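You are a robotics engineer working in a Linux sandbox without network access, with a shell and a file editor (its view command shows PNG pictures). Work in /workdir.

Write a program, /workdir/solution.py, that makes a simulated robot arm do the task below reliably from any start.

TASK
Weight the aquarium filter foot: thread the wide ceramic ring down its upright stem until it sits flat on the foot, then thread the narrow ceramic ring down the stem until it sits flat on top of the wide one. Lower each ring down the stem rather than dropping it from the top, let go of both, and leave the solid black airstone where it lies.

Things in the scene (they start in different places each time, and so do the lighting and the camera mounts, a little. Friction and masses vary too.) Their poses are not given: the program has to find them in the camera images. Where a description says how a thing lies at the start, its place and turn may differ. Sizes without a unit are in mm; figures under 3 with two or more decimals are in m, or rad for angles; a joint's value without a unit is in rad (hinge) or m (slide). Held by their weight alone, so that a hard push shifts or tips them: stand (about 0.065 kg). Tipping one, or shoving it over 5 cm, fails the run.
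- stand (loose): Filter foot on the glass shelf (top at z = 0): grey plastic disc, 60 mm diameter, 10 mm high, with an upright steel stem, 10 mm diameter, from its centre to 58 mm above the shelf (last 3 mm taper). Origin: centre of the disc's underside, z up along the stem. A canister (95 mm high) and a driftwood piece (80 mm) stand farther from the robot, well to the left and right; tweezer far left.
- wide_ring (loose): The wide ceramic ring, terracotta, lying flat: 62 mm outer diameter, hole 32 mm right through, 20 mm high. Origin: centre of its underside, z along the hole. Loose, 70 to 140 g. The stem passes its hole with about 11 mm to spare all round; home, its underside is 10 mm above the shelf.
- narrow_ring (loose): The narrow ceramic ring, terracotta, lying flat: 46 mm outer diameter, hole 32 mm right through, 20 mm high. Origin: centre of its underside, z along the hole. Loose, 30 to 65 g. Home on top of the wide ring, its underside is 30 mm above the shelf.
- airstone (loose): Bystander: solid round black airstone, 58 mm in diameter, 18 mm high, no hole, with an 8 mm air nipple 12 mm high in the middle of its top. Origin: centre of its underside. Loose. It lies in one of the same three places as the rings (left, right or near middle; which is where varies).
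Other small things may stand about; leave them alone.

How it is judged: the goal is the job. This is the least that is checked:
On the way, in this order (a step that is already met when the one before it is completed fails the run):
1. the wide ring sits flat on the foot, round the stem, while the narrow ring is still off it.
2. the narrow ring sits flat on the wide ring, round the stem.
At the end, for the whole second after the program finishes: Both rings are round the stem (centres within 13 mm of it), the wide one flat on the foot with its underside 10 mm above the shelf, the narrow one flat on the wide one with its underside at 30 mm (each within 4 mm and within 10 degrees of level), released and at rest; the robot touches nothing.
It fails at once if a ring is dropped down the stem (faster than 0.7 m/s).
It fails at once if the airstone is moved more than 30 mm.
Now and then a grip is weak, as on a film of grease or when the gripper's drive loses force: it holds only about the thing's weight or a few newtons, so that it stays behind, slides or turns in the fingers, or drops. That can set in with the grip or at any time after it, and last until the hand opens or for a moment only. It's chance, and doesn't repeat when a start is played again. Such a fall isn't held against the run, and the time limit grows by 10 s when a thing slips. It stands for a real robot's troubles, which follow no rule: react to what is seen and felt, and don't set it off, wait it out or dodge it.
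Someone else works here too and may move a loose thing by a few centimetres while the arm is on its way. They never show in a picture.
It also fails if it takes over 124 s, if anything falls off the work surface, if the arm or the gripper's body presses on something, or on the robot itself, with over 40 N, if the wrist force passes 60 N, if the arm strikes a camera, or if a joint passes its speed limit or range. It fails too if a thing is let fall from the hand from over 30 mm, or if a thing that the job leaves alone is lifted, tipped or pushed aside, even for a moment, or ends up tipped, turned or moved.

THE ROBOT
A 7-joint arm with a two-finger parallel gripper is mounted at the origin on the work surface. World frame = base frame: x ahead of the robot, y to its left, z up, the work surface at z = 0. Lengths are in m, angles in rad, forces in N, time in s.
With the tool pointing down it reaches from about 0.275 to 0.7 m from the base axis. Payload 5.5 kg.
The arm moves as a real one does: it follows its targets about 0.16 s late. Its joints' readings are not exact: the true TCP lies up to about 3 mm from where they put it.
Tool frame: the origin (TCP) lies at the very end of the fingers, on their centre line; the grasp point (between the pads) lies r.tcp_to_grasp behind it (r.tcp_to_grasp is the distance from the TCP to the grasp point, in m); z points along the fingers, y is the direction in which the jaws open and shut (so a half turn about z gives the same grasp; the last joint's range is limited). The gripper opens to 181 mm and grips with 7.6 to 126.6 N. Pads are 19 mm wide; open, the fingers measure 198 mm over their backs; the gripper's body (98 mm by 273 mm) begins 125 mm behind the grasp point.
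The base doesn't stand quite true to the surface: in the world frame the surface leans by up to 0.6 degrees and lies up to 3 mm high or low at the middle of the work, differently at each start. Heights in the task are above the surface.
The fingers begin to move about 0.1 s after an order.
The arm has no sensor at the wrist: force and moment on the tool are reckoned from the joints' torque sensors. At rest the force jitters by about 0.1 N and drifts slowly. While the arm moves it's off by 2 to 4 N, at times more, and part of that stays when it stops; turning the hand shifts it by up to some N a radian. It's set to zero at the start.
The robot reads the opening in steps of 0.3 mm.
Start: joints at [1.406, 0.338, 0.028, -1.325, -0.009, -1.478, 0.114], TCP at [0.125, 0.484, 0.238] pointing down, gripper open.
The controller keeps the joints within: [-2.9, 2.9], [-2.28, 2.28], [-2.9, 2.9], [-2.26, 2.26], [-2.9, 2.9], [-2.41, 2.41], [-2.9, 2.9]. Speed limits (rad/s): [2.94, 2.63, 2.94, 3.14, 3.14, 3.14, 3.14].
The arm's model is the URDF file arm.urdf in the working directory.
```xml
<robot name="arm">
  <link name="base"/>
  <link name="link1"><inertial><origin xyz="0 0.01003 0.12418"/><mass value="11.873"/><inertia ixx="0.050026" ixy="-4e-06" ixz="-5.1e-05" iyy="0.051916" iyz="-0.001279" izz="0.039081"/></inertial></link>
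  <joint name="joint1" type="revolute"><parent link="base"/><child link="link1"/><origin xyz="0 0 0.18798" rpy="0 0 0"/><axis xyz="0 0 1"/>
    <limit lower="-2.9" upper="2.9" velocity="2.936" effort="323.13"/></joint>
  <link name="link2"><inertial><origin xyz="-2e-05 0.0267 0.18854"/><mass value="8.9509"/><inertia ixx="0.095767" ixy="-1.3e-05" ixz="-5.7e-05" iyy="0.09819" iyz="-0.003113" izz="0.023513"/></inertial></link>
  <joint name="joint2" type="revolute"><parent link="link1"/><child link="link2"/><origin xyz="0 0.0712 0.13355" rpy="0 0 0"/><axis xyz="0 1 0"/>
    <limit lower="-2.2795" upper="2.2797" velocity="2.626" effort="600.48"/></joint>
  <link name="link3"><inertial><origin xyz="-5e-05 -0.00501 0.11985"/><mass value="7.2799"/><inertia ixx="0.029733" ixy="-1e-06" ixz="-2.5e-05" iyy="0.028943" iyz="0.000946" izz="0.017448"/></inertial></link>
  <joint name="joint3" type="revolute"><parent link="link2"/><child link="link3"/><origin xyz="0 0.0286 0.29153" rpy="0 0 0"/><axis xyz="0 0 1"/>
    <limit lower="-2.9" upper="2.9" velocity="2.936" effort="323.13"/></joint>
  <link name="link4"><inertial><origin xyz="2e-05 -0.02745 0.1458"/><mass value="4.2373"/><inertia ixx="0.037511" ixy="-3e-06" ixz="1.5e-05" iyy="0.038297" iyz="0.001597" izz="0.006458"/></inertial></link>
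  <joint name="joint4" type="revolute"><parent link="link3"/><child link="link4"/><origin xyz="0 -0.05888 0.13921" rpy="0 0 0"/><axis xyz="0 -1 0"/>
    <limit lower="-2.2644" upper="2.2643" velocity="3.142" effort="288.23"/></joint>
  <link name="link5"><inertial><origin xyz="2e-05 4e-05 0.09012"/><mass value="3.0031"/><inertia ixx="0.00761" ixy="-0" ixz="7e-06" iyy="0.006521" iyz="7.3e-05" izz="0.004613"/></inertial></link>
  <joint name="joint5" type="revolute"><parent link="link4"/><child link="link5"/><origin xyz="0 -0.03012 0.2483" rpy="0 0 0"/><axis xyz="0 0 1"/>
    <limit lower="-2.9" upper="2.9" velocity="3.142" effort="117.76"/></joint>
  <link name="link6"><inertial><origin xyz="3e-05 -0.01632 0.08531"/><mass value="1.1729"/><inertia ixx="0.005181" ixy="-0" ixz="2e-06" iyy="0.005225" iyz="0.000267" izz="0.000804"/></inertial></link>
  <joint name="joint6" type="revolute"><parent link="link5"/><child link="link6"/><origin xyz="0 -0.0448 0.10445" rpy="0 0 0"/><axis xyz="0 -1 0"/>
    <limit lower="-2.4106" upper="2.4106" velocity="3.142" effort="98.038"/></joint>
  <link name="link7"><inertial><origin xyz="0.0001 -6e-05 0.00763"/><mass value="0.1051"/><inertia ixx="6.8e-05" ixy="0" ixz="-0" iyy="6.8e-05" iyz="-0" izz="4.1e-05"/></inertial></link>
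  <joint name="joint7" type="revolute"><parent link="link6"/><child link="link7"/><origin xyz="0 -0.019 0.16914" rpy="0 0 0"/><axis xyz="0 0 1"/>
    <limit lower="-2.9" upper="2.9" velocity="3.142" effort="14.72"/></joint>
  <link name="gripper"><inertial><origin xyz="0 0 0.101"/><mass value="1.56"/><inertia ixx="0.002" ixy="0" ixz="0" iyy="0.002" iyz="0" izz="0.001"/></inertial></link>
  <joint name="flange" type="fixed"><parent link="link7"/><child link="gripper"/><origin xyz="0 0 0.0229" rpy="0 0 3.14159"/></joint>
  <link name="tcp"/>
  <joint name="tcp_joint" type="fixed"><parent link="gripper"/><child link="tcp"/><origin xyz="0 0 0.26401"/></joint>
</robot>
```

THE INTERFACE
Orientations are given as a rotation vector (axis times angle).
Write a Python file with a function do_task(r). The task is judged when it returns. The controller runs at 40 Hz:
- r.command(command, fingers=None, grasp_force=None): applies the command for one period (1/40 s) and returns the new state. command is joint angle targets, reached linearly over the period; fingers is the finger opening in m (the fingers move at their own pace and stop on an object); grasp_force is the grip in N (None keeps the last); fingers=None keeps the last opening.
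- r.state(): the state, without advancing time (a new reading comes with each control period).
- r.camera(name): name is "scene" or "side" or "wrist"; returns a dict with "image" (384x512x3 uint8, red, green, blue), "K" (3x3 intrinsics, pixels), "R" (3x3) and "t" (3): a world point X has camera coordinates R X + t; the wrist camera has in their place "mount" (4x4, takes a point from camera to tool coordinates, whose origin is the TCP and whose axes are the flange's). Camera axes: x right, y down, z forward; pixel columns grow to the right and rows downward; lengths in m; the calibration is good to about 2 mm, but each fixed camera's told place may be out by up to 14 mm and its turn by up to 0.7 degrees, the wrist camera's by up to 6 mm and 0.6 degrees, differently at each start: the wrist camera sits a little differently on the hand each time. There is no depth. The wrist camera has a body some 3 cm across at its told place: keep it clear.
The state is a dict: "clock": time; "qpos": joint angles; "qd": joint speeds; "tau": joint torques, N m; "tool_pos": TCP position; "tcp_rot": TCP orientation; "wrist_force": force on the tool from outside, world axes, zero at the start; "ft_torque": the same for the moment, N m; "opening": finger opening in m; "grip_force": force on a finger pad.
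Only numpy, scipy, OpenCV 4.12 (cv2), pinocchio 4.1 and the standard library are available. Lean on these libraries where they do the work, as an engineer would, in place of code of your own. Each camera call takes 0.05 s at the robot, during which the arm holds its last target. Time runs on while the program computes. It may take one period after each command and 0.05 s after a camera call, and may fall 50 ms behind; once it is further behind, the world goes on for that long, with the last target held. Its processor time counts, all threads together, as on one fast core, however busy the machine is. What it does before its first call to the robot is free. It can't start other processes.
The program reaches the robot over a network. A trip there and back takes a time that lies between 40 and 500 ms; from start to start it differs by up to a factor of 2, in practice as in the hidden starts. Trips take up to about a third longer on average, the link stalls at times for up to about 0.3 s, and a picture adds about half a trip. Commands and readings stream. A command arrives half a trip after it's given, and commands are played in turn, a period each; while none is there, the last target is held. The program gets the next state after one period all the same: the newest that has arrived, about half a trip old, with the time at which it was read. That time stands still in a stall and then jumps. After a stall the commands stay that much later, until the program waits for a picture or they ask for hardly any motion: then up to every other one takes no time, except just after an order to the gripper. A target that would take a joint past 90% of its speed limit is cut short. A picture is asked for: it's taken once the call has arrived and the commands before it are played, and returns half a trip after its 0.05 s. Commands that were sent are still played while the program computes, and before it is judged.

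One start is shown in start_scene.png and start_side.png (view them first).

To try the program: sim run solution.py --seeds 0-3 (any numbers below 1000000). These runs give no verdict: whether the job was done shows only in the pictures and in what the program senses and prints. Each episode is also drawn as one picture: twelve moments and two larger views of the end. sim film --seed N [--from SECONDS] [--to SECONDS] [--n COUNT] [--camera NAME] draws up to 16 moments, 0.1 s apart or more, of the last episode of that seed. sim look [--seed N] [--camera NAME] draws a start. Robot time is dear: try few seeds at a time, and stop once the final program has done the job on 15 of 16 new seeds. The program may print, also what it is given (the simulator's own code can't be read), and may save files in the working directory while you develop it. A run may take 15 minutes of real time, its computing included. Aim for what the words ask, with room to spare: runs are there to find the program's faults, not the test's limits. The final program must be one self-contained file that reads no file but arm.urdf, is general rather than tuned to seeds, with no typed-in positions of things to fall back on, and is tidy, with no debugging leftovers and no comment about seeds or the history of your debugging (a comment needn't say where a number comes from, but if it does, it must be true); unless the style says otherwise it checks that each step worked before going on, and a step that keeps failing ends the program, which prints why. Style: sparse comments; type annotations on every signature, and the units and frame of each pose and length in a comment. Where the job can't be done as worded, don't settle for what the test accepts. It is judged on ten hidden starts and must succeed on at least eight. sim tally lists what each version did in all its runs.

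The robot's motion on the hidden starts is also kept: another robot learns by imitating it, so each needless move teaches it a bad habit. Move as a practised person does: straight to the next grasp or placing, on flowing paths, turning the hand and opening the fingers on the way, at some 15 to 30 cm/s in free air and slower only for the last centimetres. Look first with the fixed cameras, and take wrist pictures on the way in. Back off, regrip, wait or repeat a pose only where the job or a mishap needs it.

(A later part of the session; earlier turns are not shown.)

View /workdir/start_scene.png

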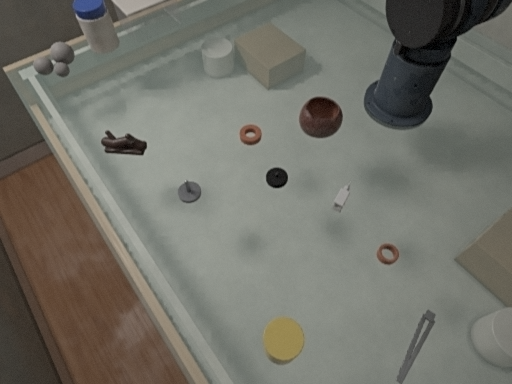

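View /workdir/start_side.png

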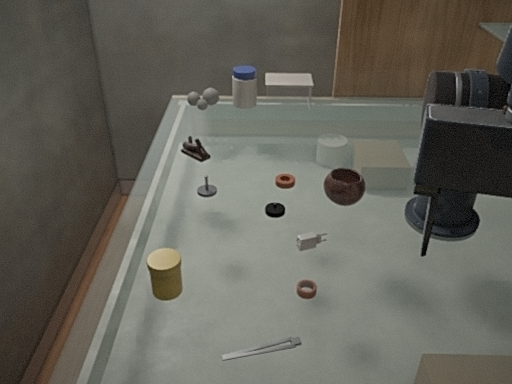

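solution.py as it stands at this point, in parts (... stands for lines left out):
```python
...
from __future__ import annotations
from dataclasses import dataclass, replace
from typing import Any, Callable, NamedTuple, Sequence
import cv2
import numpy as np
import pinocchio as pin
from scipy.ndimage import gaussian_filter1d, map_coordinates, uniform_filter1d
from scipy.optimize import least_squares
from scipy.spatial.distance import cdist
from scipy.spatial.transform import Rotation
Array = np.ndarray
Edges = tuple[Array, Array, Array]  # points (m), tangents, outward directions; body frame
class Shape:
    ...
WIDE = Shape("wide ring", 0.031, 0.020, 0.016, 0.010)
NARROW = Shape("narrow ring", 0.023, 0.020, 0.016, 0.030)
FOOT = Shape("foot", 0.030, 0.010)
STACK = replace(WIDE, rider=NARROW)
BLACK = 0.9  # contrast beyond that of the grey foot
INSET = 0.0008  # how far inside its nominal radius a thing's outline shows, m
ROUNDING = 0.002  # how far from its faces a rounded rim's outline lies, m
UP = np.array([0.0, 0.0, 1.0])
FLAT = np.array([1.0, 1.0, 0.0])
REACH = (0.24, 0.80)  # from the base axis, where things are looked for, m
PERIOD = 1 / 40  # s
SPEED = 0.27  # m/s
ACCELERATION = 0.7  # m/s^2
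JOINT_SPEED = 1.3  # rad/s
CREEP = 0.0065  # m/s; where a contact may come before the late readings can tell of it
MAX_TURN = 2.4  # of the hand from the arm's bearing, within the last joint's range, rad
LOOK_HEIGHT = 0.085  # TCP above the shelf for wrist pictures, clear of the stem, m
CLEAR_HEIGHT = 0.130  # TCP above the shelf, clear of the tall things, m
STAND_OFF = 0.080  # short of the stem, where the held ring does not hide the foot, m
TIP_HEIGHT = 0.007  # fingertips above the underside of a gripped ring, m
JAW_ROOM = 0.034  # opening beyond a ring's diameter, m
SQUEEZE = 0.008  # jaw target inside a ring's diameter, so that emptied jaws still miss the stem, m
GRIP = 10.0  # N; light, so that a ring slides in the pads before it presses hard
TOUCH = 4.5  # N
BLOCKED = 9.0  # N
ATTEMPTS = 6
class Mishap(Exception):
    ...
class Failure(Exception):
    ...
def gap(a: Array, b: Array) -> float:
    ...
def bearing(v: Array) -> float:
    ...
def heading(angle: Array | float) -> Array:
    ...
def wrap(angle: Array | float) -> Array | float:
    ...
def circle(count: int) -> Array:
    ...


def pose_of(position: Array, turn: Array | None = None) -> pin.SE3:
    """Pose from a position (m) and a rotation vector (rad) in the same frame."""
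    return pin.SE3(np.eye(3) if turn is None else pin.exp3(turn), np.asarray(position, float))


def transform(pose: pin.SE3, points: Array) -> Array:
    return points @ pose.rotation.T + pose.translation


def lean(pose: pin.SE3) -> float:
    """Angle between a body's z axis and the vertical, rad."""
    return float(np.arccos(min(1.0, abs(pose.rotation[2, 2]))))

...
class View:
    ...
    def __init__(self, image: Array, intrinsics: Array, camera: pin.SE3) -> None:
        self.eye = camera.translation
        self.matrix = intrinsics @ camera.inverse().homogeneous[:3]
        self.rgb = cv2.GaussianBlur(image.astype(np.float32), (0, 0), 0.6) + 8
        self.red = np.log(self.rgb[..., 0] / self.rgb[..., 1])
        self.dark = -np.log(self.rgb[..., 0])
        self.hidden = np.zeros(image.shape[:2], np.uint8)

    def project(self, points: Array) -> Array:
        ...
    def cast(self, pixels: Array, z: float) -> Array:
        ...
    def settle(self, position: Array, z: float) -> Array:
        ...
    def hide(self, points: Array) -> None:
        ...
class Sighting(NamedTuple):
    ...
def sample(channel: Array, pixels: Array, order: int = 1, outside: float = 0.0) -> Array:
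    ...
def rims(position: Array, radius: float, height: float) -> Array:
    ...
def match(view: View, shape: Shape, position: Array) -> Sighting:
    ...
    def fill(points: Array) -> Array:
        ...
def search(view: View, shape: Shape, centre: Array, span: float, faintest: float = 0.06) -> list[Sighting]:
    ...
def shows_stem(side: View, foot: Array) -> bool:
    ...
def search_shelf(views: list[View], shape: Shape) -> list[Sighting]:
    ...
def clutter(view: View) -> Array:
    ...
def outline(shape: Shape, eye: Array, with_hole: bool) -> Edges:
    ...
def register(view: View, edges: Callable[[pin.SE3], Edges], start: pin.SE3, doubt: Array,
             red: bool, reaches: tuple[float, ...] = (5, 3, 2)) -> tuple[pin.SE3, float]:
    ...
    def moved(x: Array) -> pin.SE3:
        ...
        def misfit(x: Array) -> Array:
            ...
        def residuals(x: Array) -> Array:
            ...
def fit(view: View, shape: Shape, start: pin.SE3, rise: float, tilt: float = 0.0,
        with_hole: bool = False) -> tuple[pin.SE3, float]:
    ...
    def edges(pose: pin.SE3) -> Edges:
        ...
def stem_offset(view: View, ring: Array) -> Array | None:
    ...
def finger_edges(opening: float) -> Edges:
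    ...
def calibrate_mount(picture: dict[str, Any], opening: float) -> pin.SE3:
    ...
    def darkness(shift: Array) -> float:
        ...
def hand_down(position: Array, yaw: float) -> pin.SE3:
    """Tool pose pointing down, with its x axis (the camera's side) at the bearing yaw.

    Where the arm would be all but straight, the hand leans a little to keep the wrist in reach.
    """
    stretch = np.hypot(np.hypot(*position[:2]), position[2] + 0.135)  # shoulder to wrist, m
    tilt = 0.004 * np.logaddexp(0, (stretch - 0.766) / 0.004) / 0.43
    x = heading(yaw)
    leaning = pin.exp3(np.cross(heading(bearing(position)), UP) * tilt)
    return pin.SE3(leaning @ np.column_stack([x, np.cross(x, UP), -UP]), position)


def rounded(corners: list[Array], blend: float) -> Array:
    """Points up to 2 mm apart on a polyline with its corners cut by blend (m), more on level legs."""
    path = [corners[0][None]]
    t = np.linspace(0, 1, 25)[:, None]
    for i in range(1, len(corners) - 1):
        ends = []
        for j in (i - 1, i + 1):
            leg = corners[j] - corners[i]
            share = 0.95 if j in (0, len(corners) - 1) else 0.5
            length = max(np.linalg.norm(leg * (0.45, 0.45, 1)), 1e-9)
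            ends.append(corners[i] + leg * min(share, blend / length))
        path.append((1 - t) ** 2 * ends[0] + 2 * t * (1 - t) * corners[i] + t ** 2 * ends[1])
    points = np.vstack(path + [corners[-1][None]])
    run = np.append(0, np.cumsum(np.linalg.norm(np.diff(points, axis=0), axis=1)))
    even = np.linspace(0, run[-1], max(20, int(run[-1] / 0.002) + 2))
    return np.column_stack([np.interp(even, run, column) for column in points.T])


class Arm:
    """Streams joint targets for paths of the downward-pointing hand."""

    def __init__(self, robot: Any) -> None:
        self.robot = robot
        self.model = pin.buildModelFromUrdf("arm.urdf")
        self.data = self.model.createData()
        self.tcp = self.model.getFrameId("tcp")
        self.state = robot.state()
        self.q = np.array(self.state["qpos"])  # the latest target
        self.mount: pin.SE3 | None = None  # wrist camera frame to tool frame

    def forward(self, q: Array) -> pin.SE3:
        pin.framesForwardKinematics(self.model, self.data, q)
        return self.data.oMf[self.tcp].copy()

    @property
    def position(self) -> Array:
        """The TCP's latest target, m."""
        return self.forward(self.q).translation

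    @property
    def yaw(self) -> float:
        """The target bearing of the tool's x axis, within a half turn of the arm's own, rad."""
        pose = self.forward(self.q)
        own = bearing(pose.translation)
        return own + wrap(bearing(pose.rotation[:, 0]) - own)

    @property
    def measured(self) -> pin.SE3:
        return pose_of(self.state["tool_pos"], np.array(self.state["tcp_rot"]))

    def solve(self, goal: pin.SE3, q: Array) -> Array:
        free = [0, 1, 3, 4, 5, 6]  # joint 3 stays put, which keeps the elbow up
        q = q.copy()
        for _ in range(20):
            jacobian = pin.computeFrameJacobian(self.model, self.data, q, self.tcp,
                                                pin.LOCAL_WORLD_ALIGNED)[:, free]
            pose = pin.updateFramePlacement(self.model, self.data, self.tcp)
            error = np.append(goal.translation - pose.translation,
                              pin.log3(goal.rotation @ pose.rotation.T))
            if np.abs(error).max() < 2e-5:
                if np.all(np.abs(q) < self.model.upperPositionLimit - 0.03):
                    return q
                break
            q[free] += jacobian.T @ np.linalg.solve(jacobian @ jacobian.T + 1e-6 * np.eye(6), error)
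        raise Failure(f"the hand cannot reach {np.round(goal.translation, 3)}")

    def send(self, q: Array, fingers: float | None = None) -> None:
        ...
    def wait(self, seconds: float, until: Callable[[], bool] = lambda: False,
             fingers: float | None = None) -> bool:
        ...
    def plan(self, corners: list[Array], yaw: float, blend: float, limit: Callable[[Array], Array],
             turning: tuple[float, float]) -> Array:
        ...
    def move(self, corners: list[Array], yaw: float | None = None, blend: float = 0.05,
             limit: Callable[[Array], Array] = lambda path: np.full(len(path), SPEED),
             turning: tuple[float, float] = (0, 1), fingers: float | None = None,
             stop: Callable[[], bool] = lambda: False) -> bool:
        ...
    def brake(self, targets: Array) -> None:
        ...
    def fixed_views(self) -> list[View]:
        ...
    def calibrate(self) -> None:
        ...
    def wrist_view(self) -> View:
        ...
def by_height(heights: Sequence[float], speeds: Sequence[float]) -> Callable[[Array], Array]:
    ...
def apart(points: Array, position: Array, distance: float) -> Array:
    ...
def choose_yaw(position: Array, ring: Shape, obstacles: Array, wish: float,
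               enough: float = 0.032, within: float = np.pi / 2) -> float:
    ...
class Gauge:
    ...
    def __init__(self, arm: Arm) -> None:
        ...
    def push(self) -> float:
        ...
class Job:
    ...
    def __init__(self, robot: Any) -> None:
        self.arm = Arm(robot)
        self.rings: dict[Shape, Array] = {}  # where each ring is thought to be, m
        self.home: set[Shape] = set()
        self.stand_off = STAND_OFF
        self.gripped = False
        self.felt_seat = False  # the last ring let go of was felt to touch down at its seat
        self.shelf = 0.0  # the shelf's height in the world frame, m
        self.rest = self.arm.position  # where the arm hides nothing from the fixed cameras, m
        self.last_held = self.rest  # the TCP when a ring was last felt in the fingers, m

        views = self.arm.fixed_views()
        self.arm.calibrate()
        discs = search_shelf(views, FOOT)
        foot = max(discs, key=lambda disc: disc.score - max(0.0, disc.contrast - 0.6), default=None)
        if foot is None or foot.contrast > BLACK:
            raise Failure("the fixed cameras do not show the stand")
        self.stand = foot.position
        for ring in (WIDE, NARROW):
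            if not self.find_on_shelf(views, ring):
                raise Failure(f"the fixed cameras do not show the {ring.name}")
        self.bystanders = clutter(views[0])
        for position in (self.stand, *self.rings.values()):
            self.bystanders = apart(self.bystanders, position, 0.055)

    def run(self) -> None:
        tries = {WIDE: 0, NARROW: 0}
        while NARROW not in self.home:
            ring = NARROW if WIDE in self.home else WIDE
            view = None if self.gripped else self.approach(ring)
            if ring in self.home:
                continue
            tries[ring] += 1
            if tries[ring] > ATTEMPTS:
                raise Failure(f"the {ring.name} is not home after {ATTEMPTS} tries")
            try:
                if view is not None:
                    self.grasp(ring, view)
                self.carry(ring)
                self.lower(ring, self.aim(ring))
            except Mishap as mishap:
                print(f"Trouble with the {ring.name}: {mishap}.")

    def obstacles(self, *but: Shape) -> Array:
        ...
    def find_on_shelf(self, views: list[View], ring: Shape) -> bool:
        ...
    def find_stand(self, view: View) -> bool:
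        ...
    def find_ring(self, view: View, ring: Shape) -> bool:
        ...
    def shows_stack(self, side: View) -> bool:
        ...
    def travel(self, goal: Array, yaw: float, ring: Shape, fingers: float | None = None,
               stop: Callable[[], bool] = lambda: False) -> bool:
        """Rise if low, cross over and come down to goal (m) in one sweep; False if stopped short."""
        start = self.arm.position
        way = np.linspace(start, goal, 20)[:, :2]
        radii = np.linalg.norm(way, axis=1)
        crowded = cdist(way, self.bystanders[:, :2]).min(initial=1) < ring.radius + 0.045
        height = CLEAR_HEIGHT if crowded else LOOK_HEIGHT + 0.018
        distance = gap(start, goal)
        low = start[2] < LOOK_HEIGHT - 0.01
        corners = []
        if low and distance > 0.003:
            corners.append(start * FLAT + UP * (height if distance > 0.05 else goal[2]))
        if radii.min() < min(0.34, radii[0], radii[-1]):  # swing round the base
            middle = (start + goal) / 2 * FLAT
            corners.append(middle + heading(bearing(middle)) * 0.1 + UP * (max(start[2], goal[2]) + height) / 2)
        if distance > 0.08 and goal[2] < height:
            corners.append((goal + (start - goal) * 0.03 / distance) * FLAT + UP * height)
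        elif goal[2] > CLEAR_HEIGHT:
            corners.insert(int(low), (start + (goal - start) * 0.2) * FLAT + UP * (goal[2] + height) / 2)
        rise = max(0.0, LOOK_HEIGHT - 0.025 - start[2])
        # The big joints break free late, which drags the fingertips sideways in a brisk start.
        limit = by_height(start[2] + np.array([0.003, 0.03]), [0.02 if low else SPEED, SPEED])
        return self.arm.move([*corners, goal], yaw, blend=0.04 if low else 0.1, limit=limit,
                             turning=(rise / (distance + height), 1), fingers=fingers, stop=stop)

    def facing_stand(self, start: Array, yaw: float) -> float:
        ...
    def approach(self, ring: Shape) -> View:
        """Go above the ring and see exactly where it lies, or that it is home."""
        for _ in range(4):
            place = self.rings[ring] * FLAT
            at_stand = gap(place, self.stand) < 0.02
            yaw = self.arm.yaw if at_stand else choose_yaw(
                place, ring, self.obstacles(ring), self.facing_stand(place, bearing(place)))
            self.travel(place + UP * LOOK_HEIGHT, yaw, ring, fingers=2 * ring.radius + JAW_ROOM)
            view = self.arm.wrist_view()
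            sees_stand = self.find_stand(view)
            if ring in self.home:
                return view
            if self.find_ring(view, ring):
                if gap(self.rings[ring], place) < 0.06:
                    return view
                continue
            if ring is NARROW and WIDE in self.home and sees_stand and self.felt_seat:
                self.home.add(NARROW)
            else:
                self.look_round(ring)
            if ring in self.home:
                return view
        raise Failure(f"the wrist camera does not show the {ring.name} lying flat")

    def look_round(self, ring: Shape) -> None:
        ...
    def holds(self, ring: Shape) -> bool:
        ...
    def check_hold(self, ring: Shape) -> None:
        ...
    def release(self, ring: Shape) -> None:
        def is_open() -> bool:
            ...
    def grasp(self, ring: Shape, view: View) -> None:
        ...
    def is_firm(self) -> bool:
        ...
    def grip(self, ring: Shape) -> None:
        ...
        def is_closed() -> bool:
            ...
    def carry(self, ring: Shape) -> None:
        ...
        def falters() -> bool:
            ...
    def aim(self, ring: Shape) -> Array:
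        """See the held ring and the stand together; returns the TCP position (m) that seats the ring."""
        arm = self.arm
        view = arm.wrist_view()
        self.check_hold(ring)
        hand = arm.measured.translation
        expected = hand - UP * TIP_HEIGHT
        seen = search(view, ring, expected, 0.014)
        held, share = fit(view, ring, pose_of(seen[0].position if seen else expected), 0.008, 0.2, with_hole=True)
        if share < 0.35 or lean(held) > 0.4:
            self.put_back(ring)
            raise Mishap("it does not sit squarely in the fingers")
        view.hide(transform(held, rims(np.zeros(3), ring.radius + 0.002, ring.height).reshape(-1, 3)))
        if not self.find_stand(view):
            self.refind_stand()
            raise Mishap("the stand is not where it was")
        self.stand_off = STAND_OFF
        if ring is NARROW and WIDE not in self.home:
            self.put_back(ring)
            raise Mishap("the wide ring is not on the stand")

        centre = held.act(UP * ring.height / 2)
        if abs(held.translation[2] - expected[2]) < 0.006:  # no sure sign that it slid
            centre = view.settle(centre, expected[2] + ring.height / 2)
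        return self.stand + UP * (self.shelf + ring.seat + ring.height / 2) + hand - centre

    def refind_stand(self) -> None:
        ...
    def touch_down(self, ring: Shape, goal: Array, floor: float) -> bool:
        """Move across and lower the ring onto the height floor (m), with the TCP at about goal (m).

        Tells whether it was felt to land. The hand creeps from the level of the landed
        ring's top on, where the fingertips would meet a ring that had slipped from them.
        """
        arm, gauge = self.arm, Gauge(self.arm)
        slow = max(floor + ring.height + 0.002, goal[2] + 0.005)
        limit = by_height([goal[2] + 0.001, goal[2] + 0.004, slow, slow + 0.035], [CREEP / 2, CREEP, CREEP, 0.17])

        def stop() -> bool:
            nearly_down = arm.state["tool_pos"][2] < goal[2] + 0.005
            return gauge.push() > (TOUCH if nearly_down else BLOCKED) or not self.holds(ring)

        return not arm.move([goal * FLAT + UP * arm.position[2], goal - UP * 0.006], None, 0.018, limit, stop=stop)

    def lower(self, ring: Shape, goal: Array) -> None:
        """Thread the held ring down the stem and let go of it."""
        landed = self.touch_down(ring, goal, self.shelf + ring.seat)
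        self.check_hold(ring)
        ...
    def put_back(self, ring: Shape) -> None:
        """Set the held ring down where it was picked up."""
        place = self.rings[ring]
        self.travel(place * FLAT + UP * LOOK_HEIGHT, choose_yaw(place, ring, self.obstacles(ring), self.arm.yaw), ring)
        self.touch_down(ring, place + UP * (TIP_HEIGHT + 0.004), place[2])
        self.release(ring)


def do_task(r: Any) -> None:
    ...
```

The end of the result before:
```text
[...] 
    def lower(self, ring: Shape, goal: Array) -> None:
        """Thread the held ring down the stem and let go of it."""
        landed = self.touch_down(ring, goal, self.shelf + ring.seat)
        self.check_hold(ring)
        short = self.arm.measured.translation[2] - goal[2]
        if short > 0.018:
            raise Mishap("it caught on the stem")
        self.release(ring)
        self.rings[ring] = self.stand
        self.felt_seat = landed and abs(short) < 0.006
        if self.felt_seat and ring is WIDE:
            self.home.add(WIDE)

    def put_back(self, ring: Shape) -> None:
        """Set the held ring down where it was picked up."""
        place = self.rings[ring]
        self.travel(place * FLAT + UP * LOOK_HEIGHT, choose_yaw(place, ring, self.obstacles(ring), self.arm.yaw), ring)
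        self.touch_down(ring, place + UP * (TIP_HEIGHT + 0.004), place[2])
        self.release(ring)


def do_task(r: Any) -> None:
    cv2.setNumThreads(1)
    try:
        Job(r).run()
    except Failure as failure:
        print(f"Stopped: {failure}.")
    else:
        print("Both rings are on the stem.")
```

```bash
cd /workdir; cat > edit.py <<'E'
s=open('solution.py').read()
def rep(a,b):
    global s
    assert s.count(a)==1,a
    s=s.replace(a,b)
def cut(a,b,new):
    global s
    i=s.index(a); j=s.index(b,i); s=s[:i]+new+s[j:]
rep('''    def run(self) -> None:
        tries = {WIDE: 0, NARROW: 0}
        while NARROW not in self.home:
            ring = NARROW if WIDE in self.home else WIDE
''','''    def next_ring(self) -> Shape | None:
        return next((ring for ring in (WIDE, NARROW) if ring not in self.home), None)

    def run(self) -> None:
        tries = {WIDE: 0, NARROW: 0}
        while ring := self.next_ring():
''')
rep('''            if ring in self.home:
                continue
''','''            if ring is not self.next_ring():
                continue
''')
rep('''position[2] + 0.135)  # shoulder to wrist, m
    tilt = 0.004 * np.logaddexp(0, (stretch - 0.766) / 0.004) / 0.43''','''position[2] + HAND_LENGTH - SHOULDER_HEIGHT)
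    tilt = 0.004 * np.logaddexp(0, (stretch - MAX_STRETCH) / 0.004) / HAND_LENGTH''')
rep('PERIOD = ','''HAND_LENGTH = 0.456  # wrist to TCP, m
SHOULDER_HEIGHT = 0.322  # m
MAX_STRETCH = 0.765  # shoulder to wrist with the elbow still bent, m
PERIOD = ''')
rep('''            corners.append(middle + heading(bearing(middle)) * 0.1 + UP * (max(start[2], goal[2]) + height) / 2)''','''            middle[2] = (max(start[2], goal[2]) + height) / 2
            corners.append(middle + heading(bearing(middle)) * 0.1)''')
rep('''        held, share = fit(view, ring, pose_of(seen[0].position if seen else expected), 0.008, 0.2, with_hole=True)''','''        guess = pose_of(seen[0].position if seen else expected)
        held, share = fit(view, ring, guess, 0.008, 0.2, with_hole=True)''')
rep('''        limit = by_height([goal[2] + 0.001, goal[2] + 0.004, slow, slow + 0.035], [CREEP / 2, CREEP, CREEP, 0.17])''','''        limit = by_height([goal[2] + 0.001, goal[2] + 0.004, slow, slow + 0.035],
                          [CREEP / 2, CREEP, CREEP, 0.17])''')
rep('''        return not arm.move([goal * FLAT + UP * arm.position[2], goal - UP * 0.006], None, 0.018, limit, stop=stop)''','''        over = goal * FLAT + UP * arm.position[2]
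        return not arm.move([over, goal - UP * 0.006], blend=0.018, limit=limit, stop=stop)''')
rep('''        self.travel(place * FLAT + UP * LOOK_HEIGHT, choose_yaw(place, ring, self.obstacles(ring), self.arm.yaw), ring)''','''        yaw = choose_yaw(place, ring, self.obstacles(ring), self.arm.yaw)
        self.travel(place * FLAT + UP * LOOK_HEIGHT, yaw, ring)''')
rep('''        self.stand_off = STAND_OFF
        self.gripped''','''        self.stand_off = STAND_OFF  # m
        self.gripped''')
rep('''        self.stand = foot.position
''','''        self.stand = foot.position  # of the stem's axis at z = 0, m
''')
rep('''        self.bystanders = clutter(views[0])
''','''        self.bystanders = clutter(views[0])  # outline points of the other things, m
''')
rep('''        self.eye = camera.translation
''','''        self.eye = camera.translation  # m
''')
rep('''    def forward(self, q: Array) -> pin.SE3:
''','''    def forward(self, q: Array) -> pin.SE3:
        """The tool's pose in the world frame (m) at joint angles q (rad)."""
''')
rep('''    def measured(self) -> pin.SE3:
''','''    def measured(self) -> pin.SE3:
        """The tool's pose in the world frame as last read, m."""
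''')
rep('''    def solve(self, goal: pin.SE3, q: Array) -> Array:
''','''    def solve(self, goal: pin.SE3, q: Array) -> Array:
        """Joint angles near q (rad) that put the tool at goal (world frame, m)."""
''')
rep('''def transform(pose: pin.SE3, points: Array) -> Array:
''','''def transform(pose: pin.SE3, points: Array) -> Array:
    """Points (m) taken from a body's frame to the frame that its pose is given in."""
''')
open('solution.py','w').write(s)
E
python3 edit.py; wc solution.py; sed -n '1,/^# -* the job/p' solution.py
```

```bash
cd /workdir; sim run solution.py --seeds 200-203
```

```text
  935  5612 45155 solution.py
"""Thread the wide and then the narrow ceramic ring down the stem of the filter foot.

Lengths are in m, angles in rad, forces in N and times in s. Positions are in the
world (base) frame unless a comment names another frame; pixels are (column, row).
"""
from __future__ import annotations

from dataclasses import dataclass, replace
from typing import Any, Callable, NamedTuple, Sequence

import cv2
import numpy as np
import pinocchio as pin
from scipy.ndimage import gaussian_filter1d, map_coordinates, uniform_filter1d
from scipy.optimize import least_squares
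from scipy.spatial.distance import cdist
from scipy.spatial.transform import Rotation

Array = np.ndarray
Edges = tuple[Array, Array, Array]  # points (m), tangents, outward directions; body frame


@dataclass(frozen=True)
class Shape:
    """An upright cylinder. Its position is the centre of its underside."""

    name: str
    radius: float  # m
    height: float  # m
    hole: float = 0.0  # radius of the hole, m
    seat: float = 0.0  # height of its underside above the shelf when home, m
    rider: Shape | None = None  # stacked on top of it


WIDE = Shape("wide ring", 0.031, 0.020, 0.016, 0.010)
NARROW = Shape("narrow ring", 0.023, 0.020, 0.016, 0.030)
FOOT = Shape("foot", 0.030, 0.010)
STACK = replace(WIDE, rider=NARROW)
BLACK = 0.9  # contrast beyond that of the grey foot
INSET = 0.0008  # how far inside its nominal radius a thing's outline shows, m
ROUNDING = 0.002  # how far from its faces a rounded rim's outline lies, m

UP = np.array([0.0, 0.0, 1.0])
FLAT = np.array([1.0, 1.0, 0.0])
REACH = (0.24, 0.80)  # from the base axis, where things are looked for, m
HAND_LENGTH = 0.456  # wrist to TCP, m
SHOULDER_HEIGHT = 0.322  # m
MAX_STRETCH = 0.765  # shoulder to wrist with the elbow still bent, m
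PERIOD = 1 / 40  # s
SPEED = 0.27  # m/s
ACCELERATION = 0.7  # m/s^2
JOINT_SPEED = 1.3  # rad/s
CREEP = 0.0065  # m/s; where a contact may come before the late readings can tell of it
MAX_TURN = 2.4  # of the hand from the arm's bearing, within the last joint's range, rad
LOOK_HEIGHT = 0.085  # TCP above the shelf for wrist pictures, clear of the stem, m
CLEAR_HEIGHT = 0.130  # TCP above the shelf, clear of the tall things, m
STAND_OFF = 0.080  # short of the stem, where the held ring does not hide the foot, m
TIP_HEIGHT = 0.007  # fingertips above the underside of a gripped ring, m
JAW_ROOM = 0.034  # opening beyond a ring's diameter, m
SQUEEZE = 0.008  # jaw target inside a ring's diameter, so that emptied jaws still miss the stem, m
GRIP = 10.0  # N; light, so that a ring slides in the pads before it presses hard
TOUCH = 4.5  # N
BLOCKED = 9.0  # N
ATTEMPTS = 6


class Mishap(Exception):
    """A step did not work and may be tried again."""


class Failure(Exception):
    """The job cannot go on."""


def gap(a: Array, b: Array) -> float:
    """Horizontal distance between two positions, m."""
    return float(np.hypot(*(a - b)[:2]))


def bearing(v: Array) -> float:
    """Direction of a vector about the vertical, rad."""
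    return float(np.arctan2(v[1], v[0]))


def heading(angle: Array | float) -> Array:
    """Horizontal unit vectors at the given bearings, rad."""
    return np.stack([np.cos(angle), np.sin(angle), np.zeros_like(angle)], axis=-1)


def wrap(angle: Array | float) -> Array | float:
    return (angle + np.pi) % (2 * np.pi) - np.pi


def circle(count: int) -> Array:
    return heading(np.arange(count) * 2 * np.pi / count)


def pose_of(position: Array, turn: Array | None = None) -> pin.SE3:
    """Pose from a position (m) and a rotation vector (rad) in the same frame."""
    return pin.SE3(np.eye(3) if turn is None else pin.exp3(turn), np.asarray(position, float))


def transform(pose: pin.SE3, points: Array) -> Array:
    """Points (m) taken from a body's frame to the frame that its pose is given in."""
    return points @ pose.rotation.T + pose.translation


def lean(pose: pin.SE3) -> float:
    """Angle between a body's z axis and the vertical, rad."""
    return float(np.arccos(min(1.0, abs(pose.rotation[2, 2]))))


# ---------------------------------------------------------------- seeing


class View:
    """A picture and the pose of its camera (camera frame to world frame)."""

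    def __init__(self, image: Array, intrinsics: Array, camera: pin.SE3) -> None:
        self.eye = camera.translation  # m
        self.matrix = intrinsics @ camera.inverse().homogeneous[:3]
        self.rgb = cv2.GaussianBlur(image.astype(np.float32), (0, 0), 0.6) + 8
        self.red = np.log(self.rgb[..., 0] / self.rgb[..., 1])
        self.dark = -np.log(self.rgb[..., 0])
        self.hidden = np.zeros(image.shape[:2], np.uint8)

    def project(self, points: Array) -> Array:
        rays = points @ self.matrix[:, :3].T + self.matrix[:, 3]
        return rays[..., :2] / rays[..., 2:]

    def cast(self, pixels: Array, z: float) -> Array:
        """Where the pixels' rays meet the level plane at height z (m)."""
        rays = np.insert(pixels, 2, 1, axis=-1) @ np.linalg.inv(self.matrix[:, :3]).T
        return self.eye + rays * (z - self.eye[2]) / rays[..., 2:]

    def settle(self, position: Array, z: float) -> Array:
        """The point at height z (m) on the line of sight to a position."""
        return self.cast(self.project(position), z)

    def hide(self, points: Array) -> None:
        """Disregard whatever lies behind the convex hull of the points."""
        hull = cv2.convexHull(np.round(self.project(points)).astype(np.int32))
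        cv2.fillConvexPoly(self.hidden, hull, 1)


class Sighting(NamedTuple):
    score: float  # correlation with the shape's silhouette
    position: Array  # m
    contrast: float  # log ratio against the surroundings


def sample(channel: Array, pixels: Array, order: int = 1, outside: float = 0.0) -> Array:
    return map_coordinates(channel, [pixels[..., 1], pixels[..., 0]], order=order, cval=outside)


def rims(position: Array, radius: float, height: float) -> Array:
    """Bottom and top rim of an upright cylinder, 2 x 32 x 3, m."""
    return position + circle(32) * radius + np.array([[0 * UP], [height * UP]])


def match(view: View, shape: Shape, position: Array) -> Sighting:
    """Slide the shape's silhouette over the picture around a position."""
    height = shape.height + (shape.rider.height if shape.rider else 0)
    frame = view.project(rims(position, shape.radius + 0.012, height)).reshape(-1, 2)
    corner = np.floor(frame.min(axis=0))
    size = (np.ceil(frame.max(axis=0)) - corner + 1).astype(int)

    def fill(points: Array) -> Array:
        mask = np.zeros(size[::-1] * 4, np.uint8)
        fine = (view.project(points.reshape(-1, 3)) - corner) * 4 + 1.5
        return cv2.fillConvexPoly(mask, cv2.convexHull(np.round(fine).astype(np.int32)), 1)

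    mask = fill(rims(position, shape.radius, shape.height))
    if shape.rider:
        mask |= fill(rims(position, shape.rider.radius, height))
    if shape.hole:
        bottom, top = rims(position, shape.hole, height)
        mask -= fill(bottom) & fill(top)
    template = cv2.resize(mask.astype(np.float32), tuple(size), interpolation=cv2.INTER_AREA)
    template = cv2.GaussianBlur(template, (0, 0), 0.9)
    slack = max(3, int(size.max()) // 8)
    patch = cv2.getRectSubPix(view.red if shape.hole else view.dark,
                              tuple(size + 2 * slack), tuple(corner + (size - 1) / 2))
    _, score, _, (u, v) = cv2.minMaxLoc(cv2.matchTemplate(patch, template, cv2.TM_CCOEFF_NORMED))
    window = patch[v:v + size[1], u:u + size[0]]
    contrast = np.median(window[template > 0.8 * template.max()]) - np.median(window[template < 0.1])
    pixel = view.project(position) + (u - slack, v - slack)
    return Sighting(score, view.cast(pixel, position[2]), float(contrast))


def search(view: View, shape: Shape, centre: Array, span: float, faintest: float = 0.06) -> list[Sighting]:
    """Things like the shape within span (m) of centre and at its height, best first."""
    cell = 0.002  # of the picture's top view, m
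    margin = round((shape.radius + 0.012) / cell)
    half = round(span / cell) + margin
    x, y, z = centre + (-half * cell, -half * cell, shape.height / 2)
    plane = view.matrix @ np.array([[cell, 0, x], [0, cell, y], [0, 0, z], [0, 0, 1]])
    top = cv2.warpPerspective(view.red if shape.hole else view.dark, plane, (2 * half + 1,) * 2,
                              flags=cv2.INTER_LINEAR | cv2.WARP_INVERSE_MAP,
                              borderMode=cv2.BORDER_REPLICATE)
    radii = np.hypot(*np.mgrid[-margin:margin + 1, -margin:margin + 1]) * cell
    disc = ((radii <= shape.radius) & (radii >= 0.8 * shape.hole)).astype(np.float32)
    balanced = disc / disc.sum() - (1 - disc) / (1 - disc).sum()
    scores = cv2.matchTemplate(top, disc, cv2.TM_CCOEFF_NORMED)
    scores *= np.clip(cv2.matchTemplate(top, balanced, cv2.TM_CCORR) / 0.12, 0, 1)
    offsets = (np.arange(len(scores)) - half + margin) * cell
    reach = np.hypot(centre[0] + offsets, centre[1] + offsets[:, None])
    scores[(reach < REACH[0]) | (reach > REACH[1])] = 0

    found: list[Sighting] = []
    for _ in range(16):
        _, score, _, peak = cv2.minMaxLoc(scores)
        if score < 0.3:
            break
        cv2.circle(scores, peak, 12, 0, -1)
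        position = centre + np.append(offsets[list(peak)], 0)
        face = view.project(position + circle(16) * (shape.radius - 0.004) + UP * shape.height)
        around = view.project(position + circle(16) * (shape.radius + 0.02))
        redness = np.median(sample(view.red, face)) - np.median(sample(view.red, around))
        if (redness < 0.05 if shape.hole else redness > 0.15) or sample(view.hidden, face, 0, 1).mean() > 0.5:
            continue
        seen = match(view, shape, position)
        if seen.score > 0.6 and seen.contrast > faintest:
            found.append(seen)
    found.sort(key=lambda seen: -seen.score)
    return [seen for i, seen in enumerate(found)
            if all(gap(seen.position, better.position) > 0.03 for better in found[:i])]


def shows_stem(side: View, foot: Array) -> bool:
    """Whether a thin upright line stands on the disc at foot (m) in the side view."""
    axis = side.project(foot + np.outer(np.linspace(0.038, 0.052, 6), UP))
    across = np.arange(-5.0, 5.1)[:, None, None] * (1, 0)
    profile = sample(side.dark, axis + across).mean(axis=1)
    left, right = profile[3:8] - profile[:5], profile[3:8] - profile[6:]
    return bool(np.any((left * right > 0) & (np.minimum(abs(left), abs(right)) > 0.08)))


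def search_shelf(views: list[View], shape: Shape) -> list[Sighting]:
    """Search all of the reach in the two fixed views; what both show ranks first."""
    faintest = 0.06 if shape.hole else 0.17  # shadows are grey discs too
    first, second = (search(view, shape, np.array([REACH[1] / 2, 0, 0]), 0.55, faintest) for view in views)
    if shape is FOOT:
        second = [b._replace(score=b.score + 0.2 * shows_stem(views[1], b.position)) for b in second]
    found = []
    for a in first:
        b = next((b for b in second if gap(a.position, b.position) < 0.045), None)
        if b is None:
            found.append(a._replace(score=a.score - 0.1))
        else:
            low, high = sorted((a.score, b.score))
            found.append(Sighting(high - 0.1 + 0.3 * (low - 0.6), (2 * a.position + b.position) / 3,
                                  max(a.contrast, b.contrast)))
    found += [b._replace(score=b.score - 0.1) for b in second
              if all(gap(a.position, b.position) >= 0.045 for a in first)]
    return sorted((seen for seen in found if seen.score > 0.7), key=lambda seen: -seen.score)


def clutter(view: View) -> Array:
    """Points on the sharp outlines of whatever stands on the shelf (shadows are soft), m."""
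    levels = np.clip(np.log(view.rgb) * 100 - 330, 0, 255).astype(np.uint8)
    edges = cv2.Canny(cv2.GaussianBlur(levels, (0, 0), 0.8), 16, 28, L2gradient=True)
    edges[view.hidden > 0] = 0
    return view.cast(np.argwhere(edges)[::2, ::-1].astype(float), 0.01)


def outline(shape: Shape, eye: Array, with_hole: bool) -> Edges:
    """The shape's silhouette as seen from eye (m, in the shape's frame)."""
    radial = circle(64)
    tangent = np.cross(UP, radial)
    facing = radial @ eye
    low, high = ROUNDING, shape.height - ROUNDING
    outer = radial * (shape.radius - INSET) + np.outer(np.where(facing < shape.radius, high, low), UP)
    if not with_hole:
        return outer, tangent, radial
    level = np.where(facing > shape.hole, high, low)
    inner = radial * shape.hole + np.outer(level, UP)
    other_end = inner + (eye - inner) * ((low + high - 2 * level) / (eye[2] - level))[:, None]
    clear = np.hypot(*other_end[:, :2].T) < shape.hole + 0.0003
    return (np.vstack([outer, inner[clear]]), np.vstack([tangent, tangent[clear]]),
            np.vstack([radial, -radial[clear]]))


def register(view: View, edges: Callable[[pin.SE3], Edges], start: pin.SE3, doubt: Array,
             red: bool, reaches: tuple[float, ...] = (5, 3, 2)) -> tuple[pin.SE3, float]:
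    """Fit the outline of a dark body to the picture's edges.

    doubt holds the standard deviations of the start pose along (m) and about (rad) the
    body's axes, red tells the body's colour and reaches the search distances in pixels.
    Returns the body's pose and the share of its outline that was matched.
    """
    # With some red taken off, terracotta stays darker than the shelf even in a highlight.
    light = view.rgb[..., 1] - 0.55 * red * view.rgb[..., 0]
    reddish = np.median(view.red[::8, ::8]) + 0.11
    change = np.zeros(6)

    def moved(x: Array) -> pin.SE3:
        return start * pose_of((x * doubt)[:3], (x * doubt)[3:])

    for reach in reaches:
        pose = moved(change)
        points, tangents, outward = edges(pose)
        pixels = view.project(transform(pose, points))
        along = view.project(transform(pose, points + 1e-4 * tangents)) - pixels
        away = view.project(transform(pose, points + 1e-4 * outward)) - pixels
        normals = along[:, ::-1] * (1, -1) / np.linalg.norm(along, axis=1, keepdims=True)
        normals *= np.sign(np.sum(normals * away, axis=1, keepdims=True))

        steps = np.arange(-reach - 2, reach + 2.01, 0.25)
        profiles = sample(light, pixels[:, None] + steps[:, None] * normals[:, None])
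        slopes = gaussian_filter1d(profiles, 2.5, order=1, axis=1)[:, 8:-8] * 4
        peaks = slopes.argmax(axis=1)
        hits = pixels + steps[8:-8][peaks, None] * normals
        good = ((slopes.max(axis=1) > 4) & (peaks > 0) & (peaks < slopes.shape[1] - 1)
                & (sample(view.hidden, hits + normals, 0, 1) == 0)
                & ((sample(view.red, hits - 2.5 * normals) > reddish) == red))
        if good.sum() < 10:
            return pose, 0.0

        def misfit(x: Array) -> Array:
            offsets = view.project(transform(moved(x), points[good])) - hits[good]
            return np.sum(offsets * normals[good], axis=1)

        def residuals(x: Array) -> Array:
            errors = misfit(x) / 0.6
            return np.append(errors / (1 + errors ** 2 / 2) ** 0.25, x)

        change = least_squares(residuals, change, method="lm", ftol=1e-4, xtol=1e-4).x
    return moved(change), float(np.sum(np.abs(misfit(change)) < 0.8) / len(points))


def fit(view: View, shape: Shape, start: pin.SE3, rise: float, tilt: float = 0.0,
        with_hole: bool = False) -> tuple[pin.SE3, float]:
    """Refine a shape's pose; its height is in doubt by rise (m), its axis by tilt (rad)."""
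    def edges(pose: pin.SE3) -> Edges:
        return outline(shape, pose.actInv(view.eye), with_hole)

    return register(view, edges, start, np.array([0.02, 0.02, rise, tilt, tilt, 0]), bool(shape.hole))


def stem_offset(view: View, ring: Array) -> Array | None:
    """The stem's place relative to the wide ring at ring (m), or None if that is not round it."""
    hole, around = (np.median(sample(view.dark, view.project(ring + UP * WIDE.height + circle(24) * radius)))
                    for radius in (0.008, 0.045))
    if hole < around + 0.2:
        return None
    # The foot darkens the hole, but shows beside the ring only if that is off centre.
    under = ring - UP * WIDE.seat
    foot, share = max((fit(view, FOOT, pose_of(under + guess), 0.0) for guess in circle(6) * 0.007),
                      key=lambda result: result[1])
    offset = foot.translation - under if share > 0.25 else np.zeros(3)
    return offset if np.linalg.norm(offset) < 0.013 else None


def finger_edges(opening: float) -> Edges:
    """The pads' outline as the wrist camera sees it (m, tool frame)."""
    x, y, z = np.eye(3)
    rows = []
    for side in (-y, y):
        face = side * opening / 2
        rows += [(face + x * across, x, -side) for across in np.linspace(-0.005, 0.006, 12)]
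        for back in np.linspace(0.006, 0.045, 14):
            rows.append((face - 0.0095 * x - back * z, z, -x))
            rows.append((face + 0.0095 * x + (0.0065 + 0.042 * back) * side - back * z, z, x))
    return tuple(np.array(column) for column in zip(*rows))


def calibrate_mount(picture: dict[str, Any], opening: float) -> pin.SE3:
    """The wrist camera's pose in the tool frame, corrected by where it sees the fingers."""
    told = pin.SE3(np.array(picture["mount"]))
    view = View(picture["image"], picture["K"], told)
    points, tangents, outward = finger_edges(opening)

    def darkness(shift: Array) -> float:
        inner, outer = (view.project(points + shift + outward * d) for d in (-0.002, 0.002))
        return float(np.sum(sample(view.dark, inner) - sample(view.dark, outer)))

    grid = np.arange(-0.010, 0.0101, 0.002)
    shift = max((np.array([a, b, 0]) for a in grid for b in grid), key=darkness)
    hand, share = register(view, lambda _: (points - view.eye, tangents, outward),
                           pose_of(view.eye + shift), np.array([0.004] * 3 + [0.004] * 3),
                           red=False, reaches=(4, 3, 2))
    if share < 0.5:
        print("The fingers are not clear in the wrist picture: keeping the told camera mount.")
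        return told
    return (hand * pose_of(-view.eye)).inverse() * told


# ---------------------------------------------------------------- moving


def hand_down(position: Array, yaw: float) -> pin.SE3:
    """Tool pose pointing down, with its x axis (the camera's side) at the bearing yaw.

    Where the arm would be all but straight, the hand leans a little to keep the wrist in reach.
    """
    stretch = np.hypot(np.hypot(*position[:2]), position[2] + HAND_LENGTH - SHOULDER_HEIGHT)
    tilt = 0.004 * np.logaddexp(0, (stretch - MAX_STRETCH) / 0.004) / HAND_LENGTH
    x = heading(yaw)
    leaning = pin.exp3(np.cross(heading(bearing(position)), UP) * tilt)
    return pin.SE3(leaning @ np.column_stack([x, np.cross(x, UP), -UP]), position)


def rounded(corners: list[Array], blend: float) -> Array:
    """Points up to 2 mm apart on a polyline with its corners cut by blend (m), more on level legs."""
    path = [corners[0][None]]
    t = np.linspace(0, 1, 25)[:, None]
    for i in range(1, len(corners) - 1):
        ends = []
        for j in (i - 1, i + 1):
            leg = corners[j] - corners[i]
            share = 0.95 if j in (0, len(corners) - 1) else 0.5
            length = max(np.linalg.norm(leg * (0.45, 0.45, 1)), 1e-9)
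            ends.append(corners[i] + leg * min(share, blend / length))
        path.append((1 - t) ** 2 * ends[0] + 2 * t * (1 - t) * corners[i] + t ** 2 * ends[1])
    points = np.vstack(path + [corners[-1][None]])
    run = np.append(0, np.cumsum(np.linalg.norm(np.diff(points, axis=0), axis=1)))
    even = np.linspace(0, run[-1], max(20, int(run[-1] / 0.002) + 2))
    return np.column_stack([np.interp(even, run, column) for column in points.T])


class Arm:
    """Streams joint targets for paths of the downward-pointing hand."""

    def __init__(self, robot: Any) -> None:
        self.robot = robot
        self.model = pin.buildModelFromUrdf("arm.urdf")
        self.data = self.model.createData()
        self.tcp = self.model.getFrameId("tcp")
        self.state = robot.state()
        self.q = np.array(self.state["qpos"])  # the latest target
        self.mount: pin.SE3 | None = None  # wrist camera frame to tool frame

    def forward(self, q: Array) -> pin.SE3:
        """The tool's pose in the world frame (m) at joint angles q (rad)."""
        pin.framesForwardKinematics(self.model, self.data, q)
        return self.data.oMf[self.tcp].copy()

    @property
    def position(self) -> Array:
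        """The TCP's latest target, m."""
        return self.forward(self.q).translation

    @property
    def yaw(self) -> float:
        """The target bearing of the tool's x axis, within a half turn of the arm's own, rad."""
        pose = self.forward(self.q)
        own = bearing(pose.translation)
        return own + wrap(bearing(pose.rotation[:, 0]) - own)

    @property
    def measured(self) -> pin.SE3:
        """The tool's pose in the world frame as last read, m."""
        return pose_of(self.state["tool_pos"], np.array(self.state["tcp_rot"]))

    def solve(self, goal: pin.SE3, q: Array) -> Array:
        """Joint angles near q (rad) that put the tool at goal (world frame, m)."""
        free = [0, 1, 3, 4, 5, 6]  # joint 3 stays put, which keeps the elbow up
        q = q.copy()
        for _ in range(20):
            jacobian = pin.computeFrameJacobian(self.model, self.data, q, self.tcp,
                                                pin.LOCAL_WORLD_ALIGNED)[:, free]
            pose = pin.updateFramePlacement(self.model, self.data, self.tcp)
            error = np.append(goal.translation - pose.translation,
                              pin.log3(goal.rotation @ pose.rotation.T))
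            if np.abs(error).max() < 2e-5:
                if np.all(np.abs(q) < self.model.upperPositionLimit - 0.03):
                    return q
                break
            q[free] += jacobian.T @ np.linalg.solve(jacobian @ jacobian.T + 1e-6 * np.eye(6), error)
        raise Failure(f"the hand cannot reach {np.round(goal.translation, 3)}")

    def send(self, q: Array, fingers: float | None = None) -> None:
        self.q = q
        self.state = self.robot.command(q, fingers=fingers, grasp_force=None if fingers is None else GRIP)

    def wait(self, seconds: float, until: Callable[[], bool] = lambda: False,
             fingers: float | None = None) -> bool:
        """Hold still; tells whether until came true in time."""
        for tick in range(round(seconds / PERIOD)):
            self.send(self.q, fingers if tick == 0 else None)
            if until():
                return True
        return False

    def plan(self, corners: list[Array], yaw: float, blend: float, limit: Callable[[Array], Array],
             turning: tuple[float, float]) -> Array:
        """Joint targets, one per period, along the rounded path from the latest target."""
        path = rounded([self.position, *corners], blend)
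        progress = np.linspace(0, 1, len(path))
        turn = np.clip((progress - turning[0]) / (turning[1] - turning[0]), 0, 1)
        yaws = self.yaw + (yaw - self.yaw) * turn ** 2 * (3 - 2 * turn)
        joints = [self.q]
        for point, angle in zip(path[1:], yaws[1:]):
            joints.append(self.solve(hand_down(point, angle), joints[-1]))
        joints = np.array(joints)

        step = max(np.linalg.norm(np.diff(path, axis=0), axis=1).mean(), 1e-6)
        bend = np.linalg.norm(np.gradient(np.gradient(path, axis=0), axis=0), axis=1) / step ** 2
        swing = np.abs(np.gradient(joints, axis=0)).max(axis=1) / step
        speeds = np.min([limit(path), np.sqrt(1.5 * ACCELERATION / (bend + 1e-6)),
                         JOINT_SPEED / (swing + 1e-6)], axis=0)
        speeds[[0, -1]] = 0
        for order in (range(len(path)), range(len(path) - 1, -1, -1)):
            for a, b in zip(order, order[1:]):
                speeds[b] = min(speeds[b], np.sqrt(speeds[a] ** 2 + 2 * ACCELERATION * step))
        times = np.append(0, np.cumsum(2 * step / (speeds[1:] + speeds[:-1])))
        ticks = np.arange(-2 * PERIOD, times[-1] + 4 * PERIOD, PERIOD)
        targets = np.column_stack([np.interp(ticks, times, column) for column in joints.T])
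        return uniform_filter1d(targets, 7, axis=0, mode="nearest")

    def move(self, corners: list[Array], yaw: float | None = None, blend: float = 0.05,
             limit: Callable[[Array], Array] = lambda path: np.full(len(path), SPEED),
             turning: tuple[float, float] = (0, 1), fingers: float | None = None,
             stop: Callable[[], bool] = lambda: False) -> bool:
        """Follow the corners (m), turning to yaw over the given share of the way.

        limit gives the top speed (m/s) at each path point. Returns False if stop cut the move short.
        """
        targets = self.plan(corners, self.yaw if yaw is None else yaw, blend, limit, turning)
        for i, q in enumerate(targets):
            self.send(q, fingers if i == 0 else None)
            if stop():
                self.brake(targets[i:])
                return False
        return True

    def brake(self, targets: Array) -> None:
        for index in np.cumsum(np.linspace(0.85, 0, 6)):
            self.send(np.array([np.interp(index, np.arange(len(targets)), q) for q in targets.T]))

    def fixed_views(self) -> list[View]:
        pictures = [self.robot.camera(name) for name in ("scene", "side")]
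        self.state = self.robot.state()
        return [View(p["image"], p["K"], pin.SE3(np.array(p["R"]), np.array(p["t"])).inverse())
                for p in pictures]

    def calibrate(self) -> None:
        self.mount = calibrate_mount(self.robot.camera("wrist"), self.state["opening"])

    def wrist_view(self) -> View:
        self.wait(0.2)  # the arm trails its targets
        picture = self.robot.camera("wrist")
        self.state = self.robot.state()
        hand = self.measured
        view = View(picture["image"], picture["K"], hand * self.mount)
        face = self.state["opening"] / 2
        # Boxes round the pads, their carriers and the gripper's body (m, tool frame).
        boxes = [((-0.06, 0.019), (-0.15, 0.15), (-0.135, -0.12))]
        for side in (-1, 1):
            boxes.append(((-0.013, 0.013), (side * (face - 0.003), side * (face + 0.012)), (-0.08, 0.002)))
            boxes.append(((-0.02, 0.016), (side * (face - 0.003), side * (face + 0.024)), (-0.14, -0.068)))
        for box in boxes:
            view.hide(transform(hand, np.stack(np.meshgrid(*box), axis=-1).reshape(-1, 3)))
        return view


# ---------------------------------------------------------------- the job
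```

```text
seed 200: ran (33.54 s, 0.14 s of it while the program computed)
  peaks (forces smoothed over 0.04 s; joint_speed as a share of its limit): {'wrist_N': 21.42, 'joint_speed': 0.41}
  printed:
    Both rings are on the stem.
seed 201: ran (30.92 s, 0.12 s of it while the program computed)
  peaks (forces smoothed over 0.04 s; joint_speed as a share of its limit): {'wrist_N': 18.83, 'joint_speed': 0.33}
  printed:
    Both rings are on the stem.
seed 202: ran (32.66 s, 0.14 s of it while the program computed)
  peaks (forces smoothed over 0.04 s; joint_speed as a share of its limit): {'wrist_N': 22.46, 'joint_speed': 0.25}
  printed:
    Both rings are on the stem.
seed 203: ran (33.12 s, 0.13 s of it while the program computed)
  peaks (forces smoothed over 0.04 s; joint_speed as a share of its limit): {'wrist_N': 22.5, 'joint_speed': 0.28}; upsets: ['wide_ring was moved 23 mm at 5.0 s']
  printed:
    Both rings are on the stem.
seed 200 drawn, picture: /workdir/pics/film_34_200.png
seed 201 drawn, picture: /workdir/pics/film_34_201.png
seed 202 drawn, picture: /workdir/pics/film_34_202.png
seed 203 drawn, picture: /workdir/pics/film_34_203.png
4 run
```

View /workdir/pics/film_34_200.png

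```bash
cd /workdir; sim run solution.py --seeds 204-209
```

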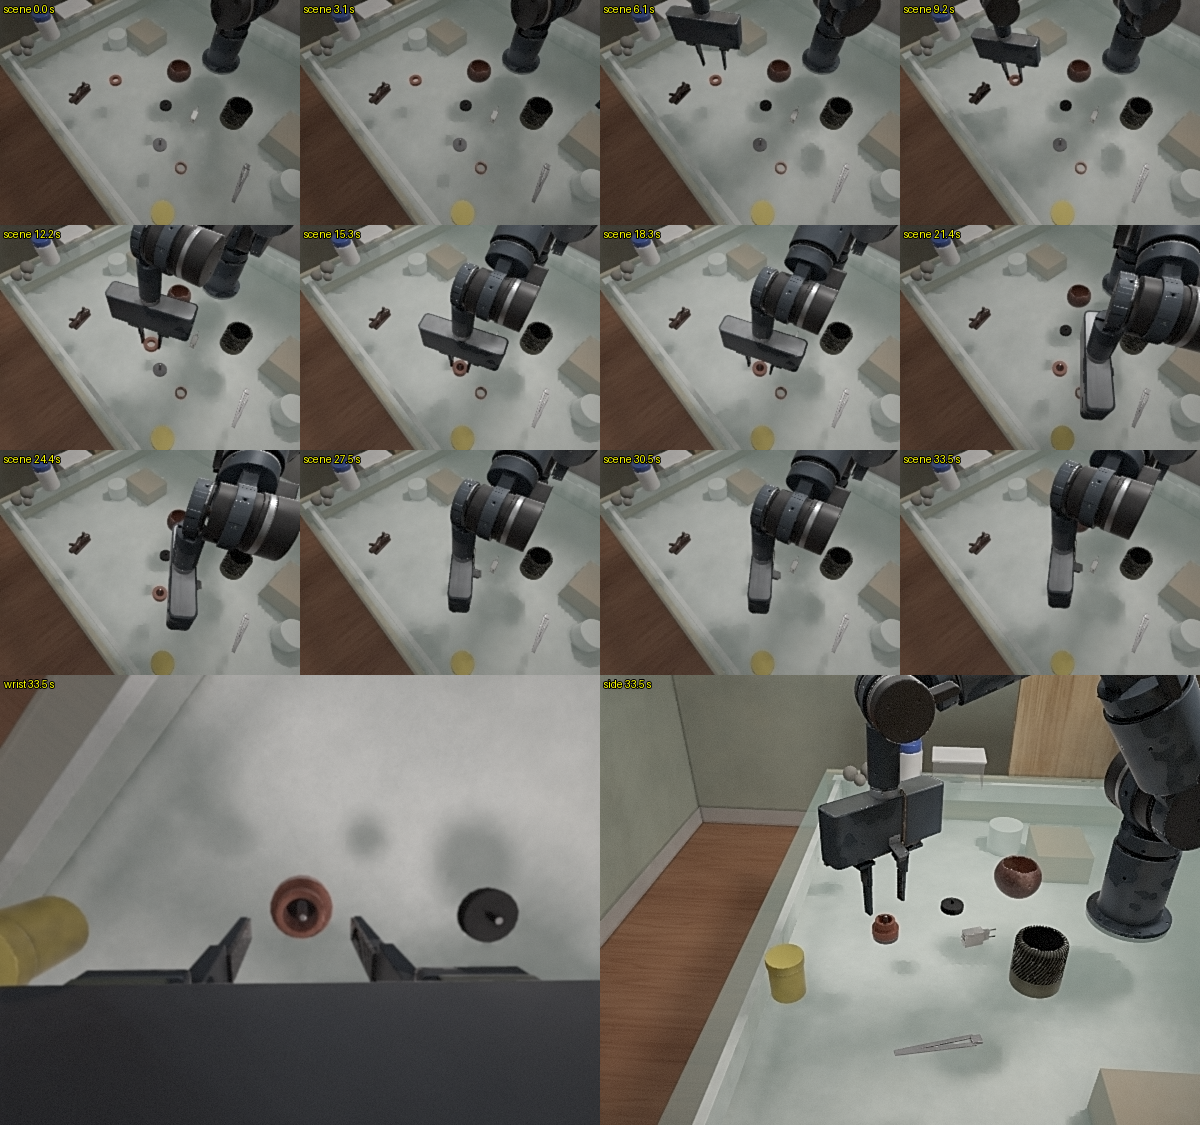

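```text
seed 204: ran (31.21 s, 0.12 s of it while the program computed)
  peaks (forces smoothed over 0.04 s; joint_speed as a share of its limit): {'wrist_N': 22.24, 'joint_speed': 0.29}
  printed:
    Both rings are on the stem.
seed 205: ran (29.26 s, 0.14 s of it while the program computed)
  peaks (forces smoothed over 0.04 s; joint_speed as a share of its limit): {'wrist_N': 18.46, 'joint_speed': 0.34}; upsets: ['wide_ring was moved 21 mm at 3.8 s']
  printed:
    Both rings are on the stem.
seed 206: ran (34.43 s, 0.12 s of it while the program computed)
  peaks (forces smoothed over 0.04 s; joint_speed as a share of its limit): {'wrist_N': 20.28, 'joint_speed': 0.26}; upsets: ['wide_ring was moved 22 mm at 3.4 s']
  printed:
    The grip on the wide ring is weak: gripping it anew.
    Trouble with the wide ring: it slipped from the fingers.
    Both rings are on the stem.
seed 207: ran (32.24 s, 0.12 s of it while the program computed)
  peaks (forces smoothed over 0.04 s; joint_speed as a share of its limit): {'wrist_N': 22.4, 'joint_speed': 0.36}; upsets: ['wide_ring was moved 16 mm at 4.4 s']
  printed:
    Both rings are on the stem.
seed 208: ran (30.76 s, 0.12 s of it while the program computed)
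  peaks (forces smoothed over 0.04 s; joint_speed as a share of its limit): {'wrist_N': 21.27, 'joint_speed': 0.32}
  printed:
    Both rings are on the stem.
seed 209: ran (30.05 s, 0.17 s of it while the program computed)
  peaks (forces smoothed over 0.04 s; joint_speed as a share of its limit): {'wrist_N': 21.51, 'joint_speed': 0.33}
  printed:
    Both rings are on the stem.
seed 204 drawn, picture: /workdir/pics/film_40_204.png
seed 205 drawn, picture: /workdir/pics/film_40_205.png
seed 206 drawn, picture: /workdir/pics/film_40_206.png
seed 207 drawn, picture: /workdir/pics/film_40_207.png
seed 208 drawn, picture: /workdir/pics/film_40_208.png
seed 209 drawn, picture: /workdir/pics/film_40_209.png
6 run
```

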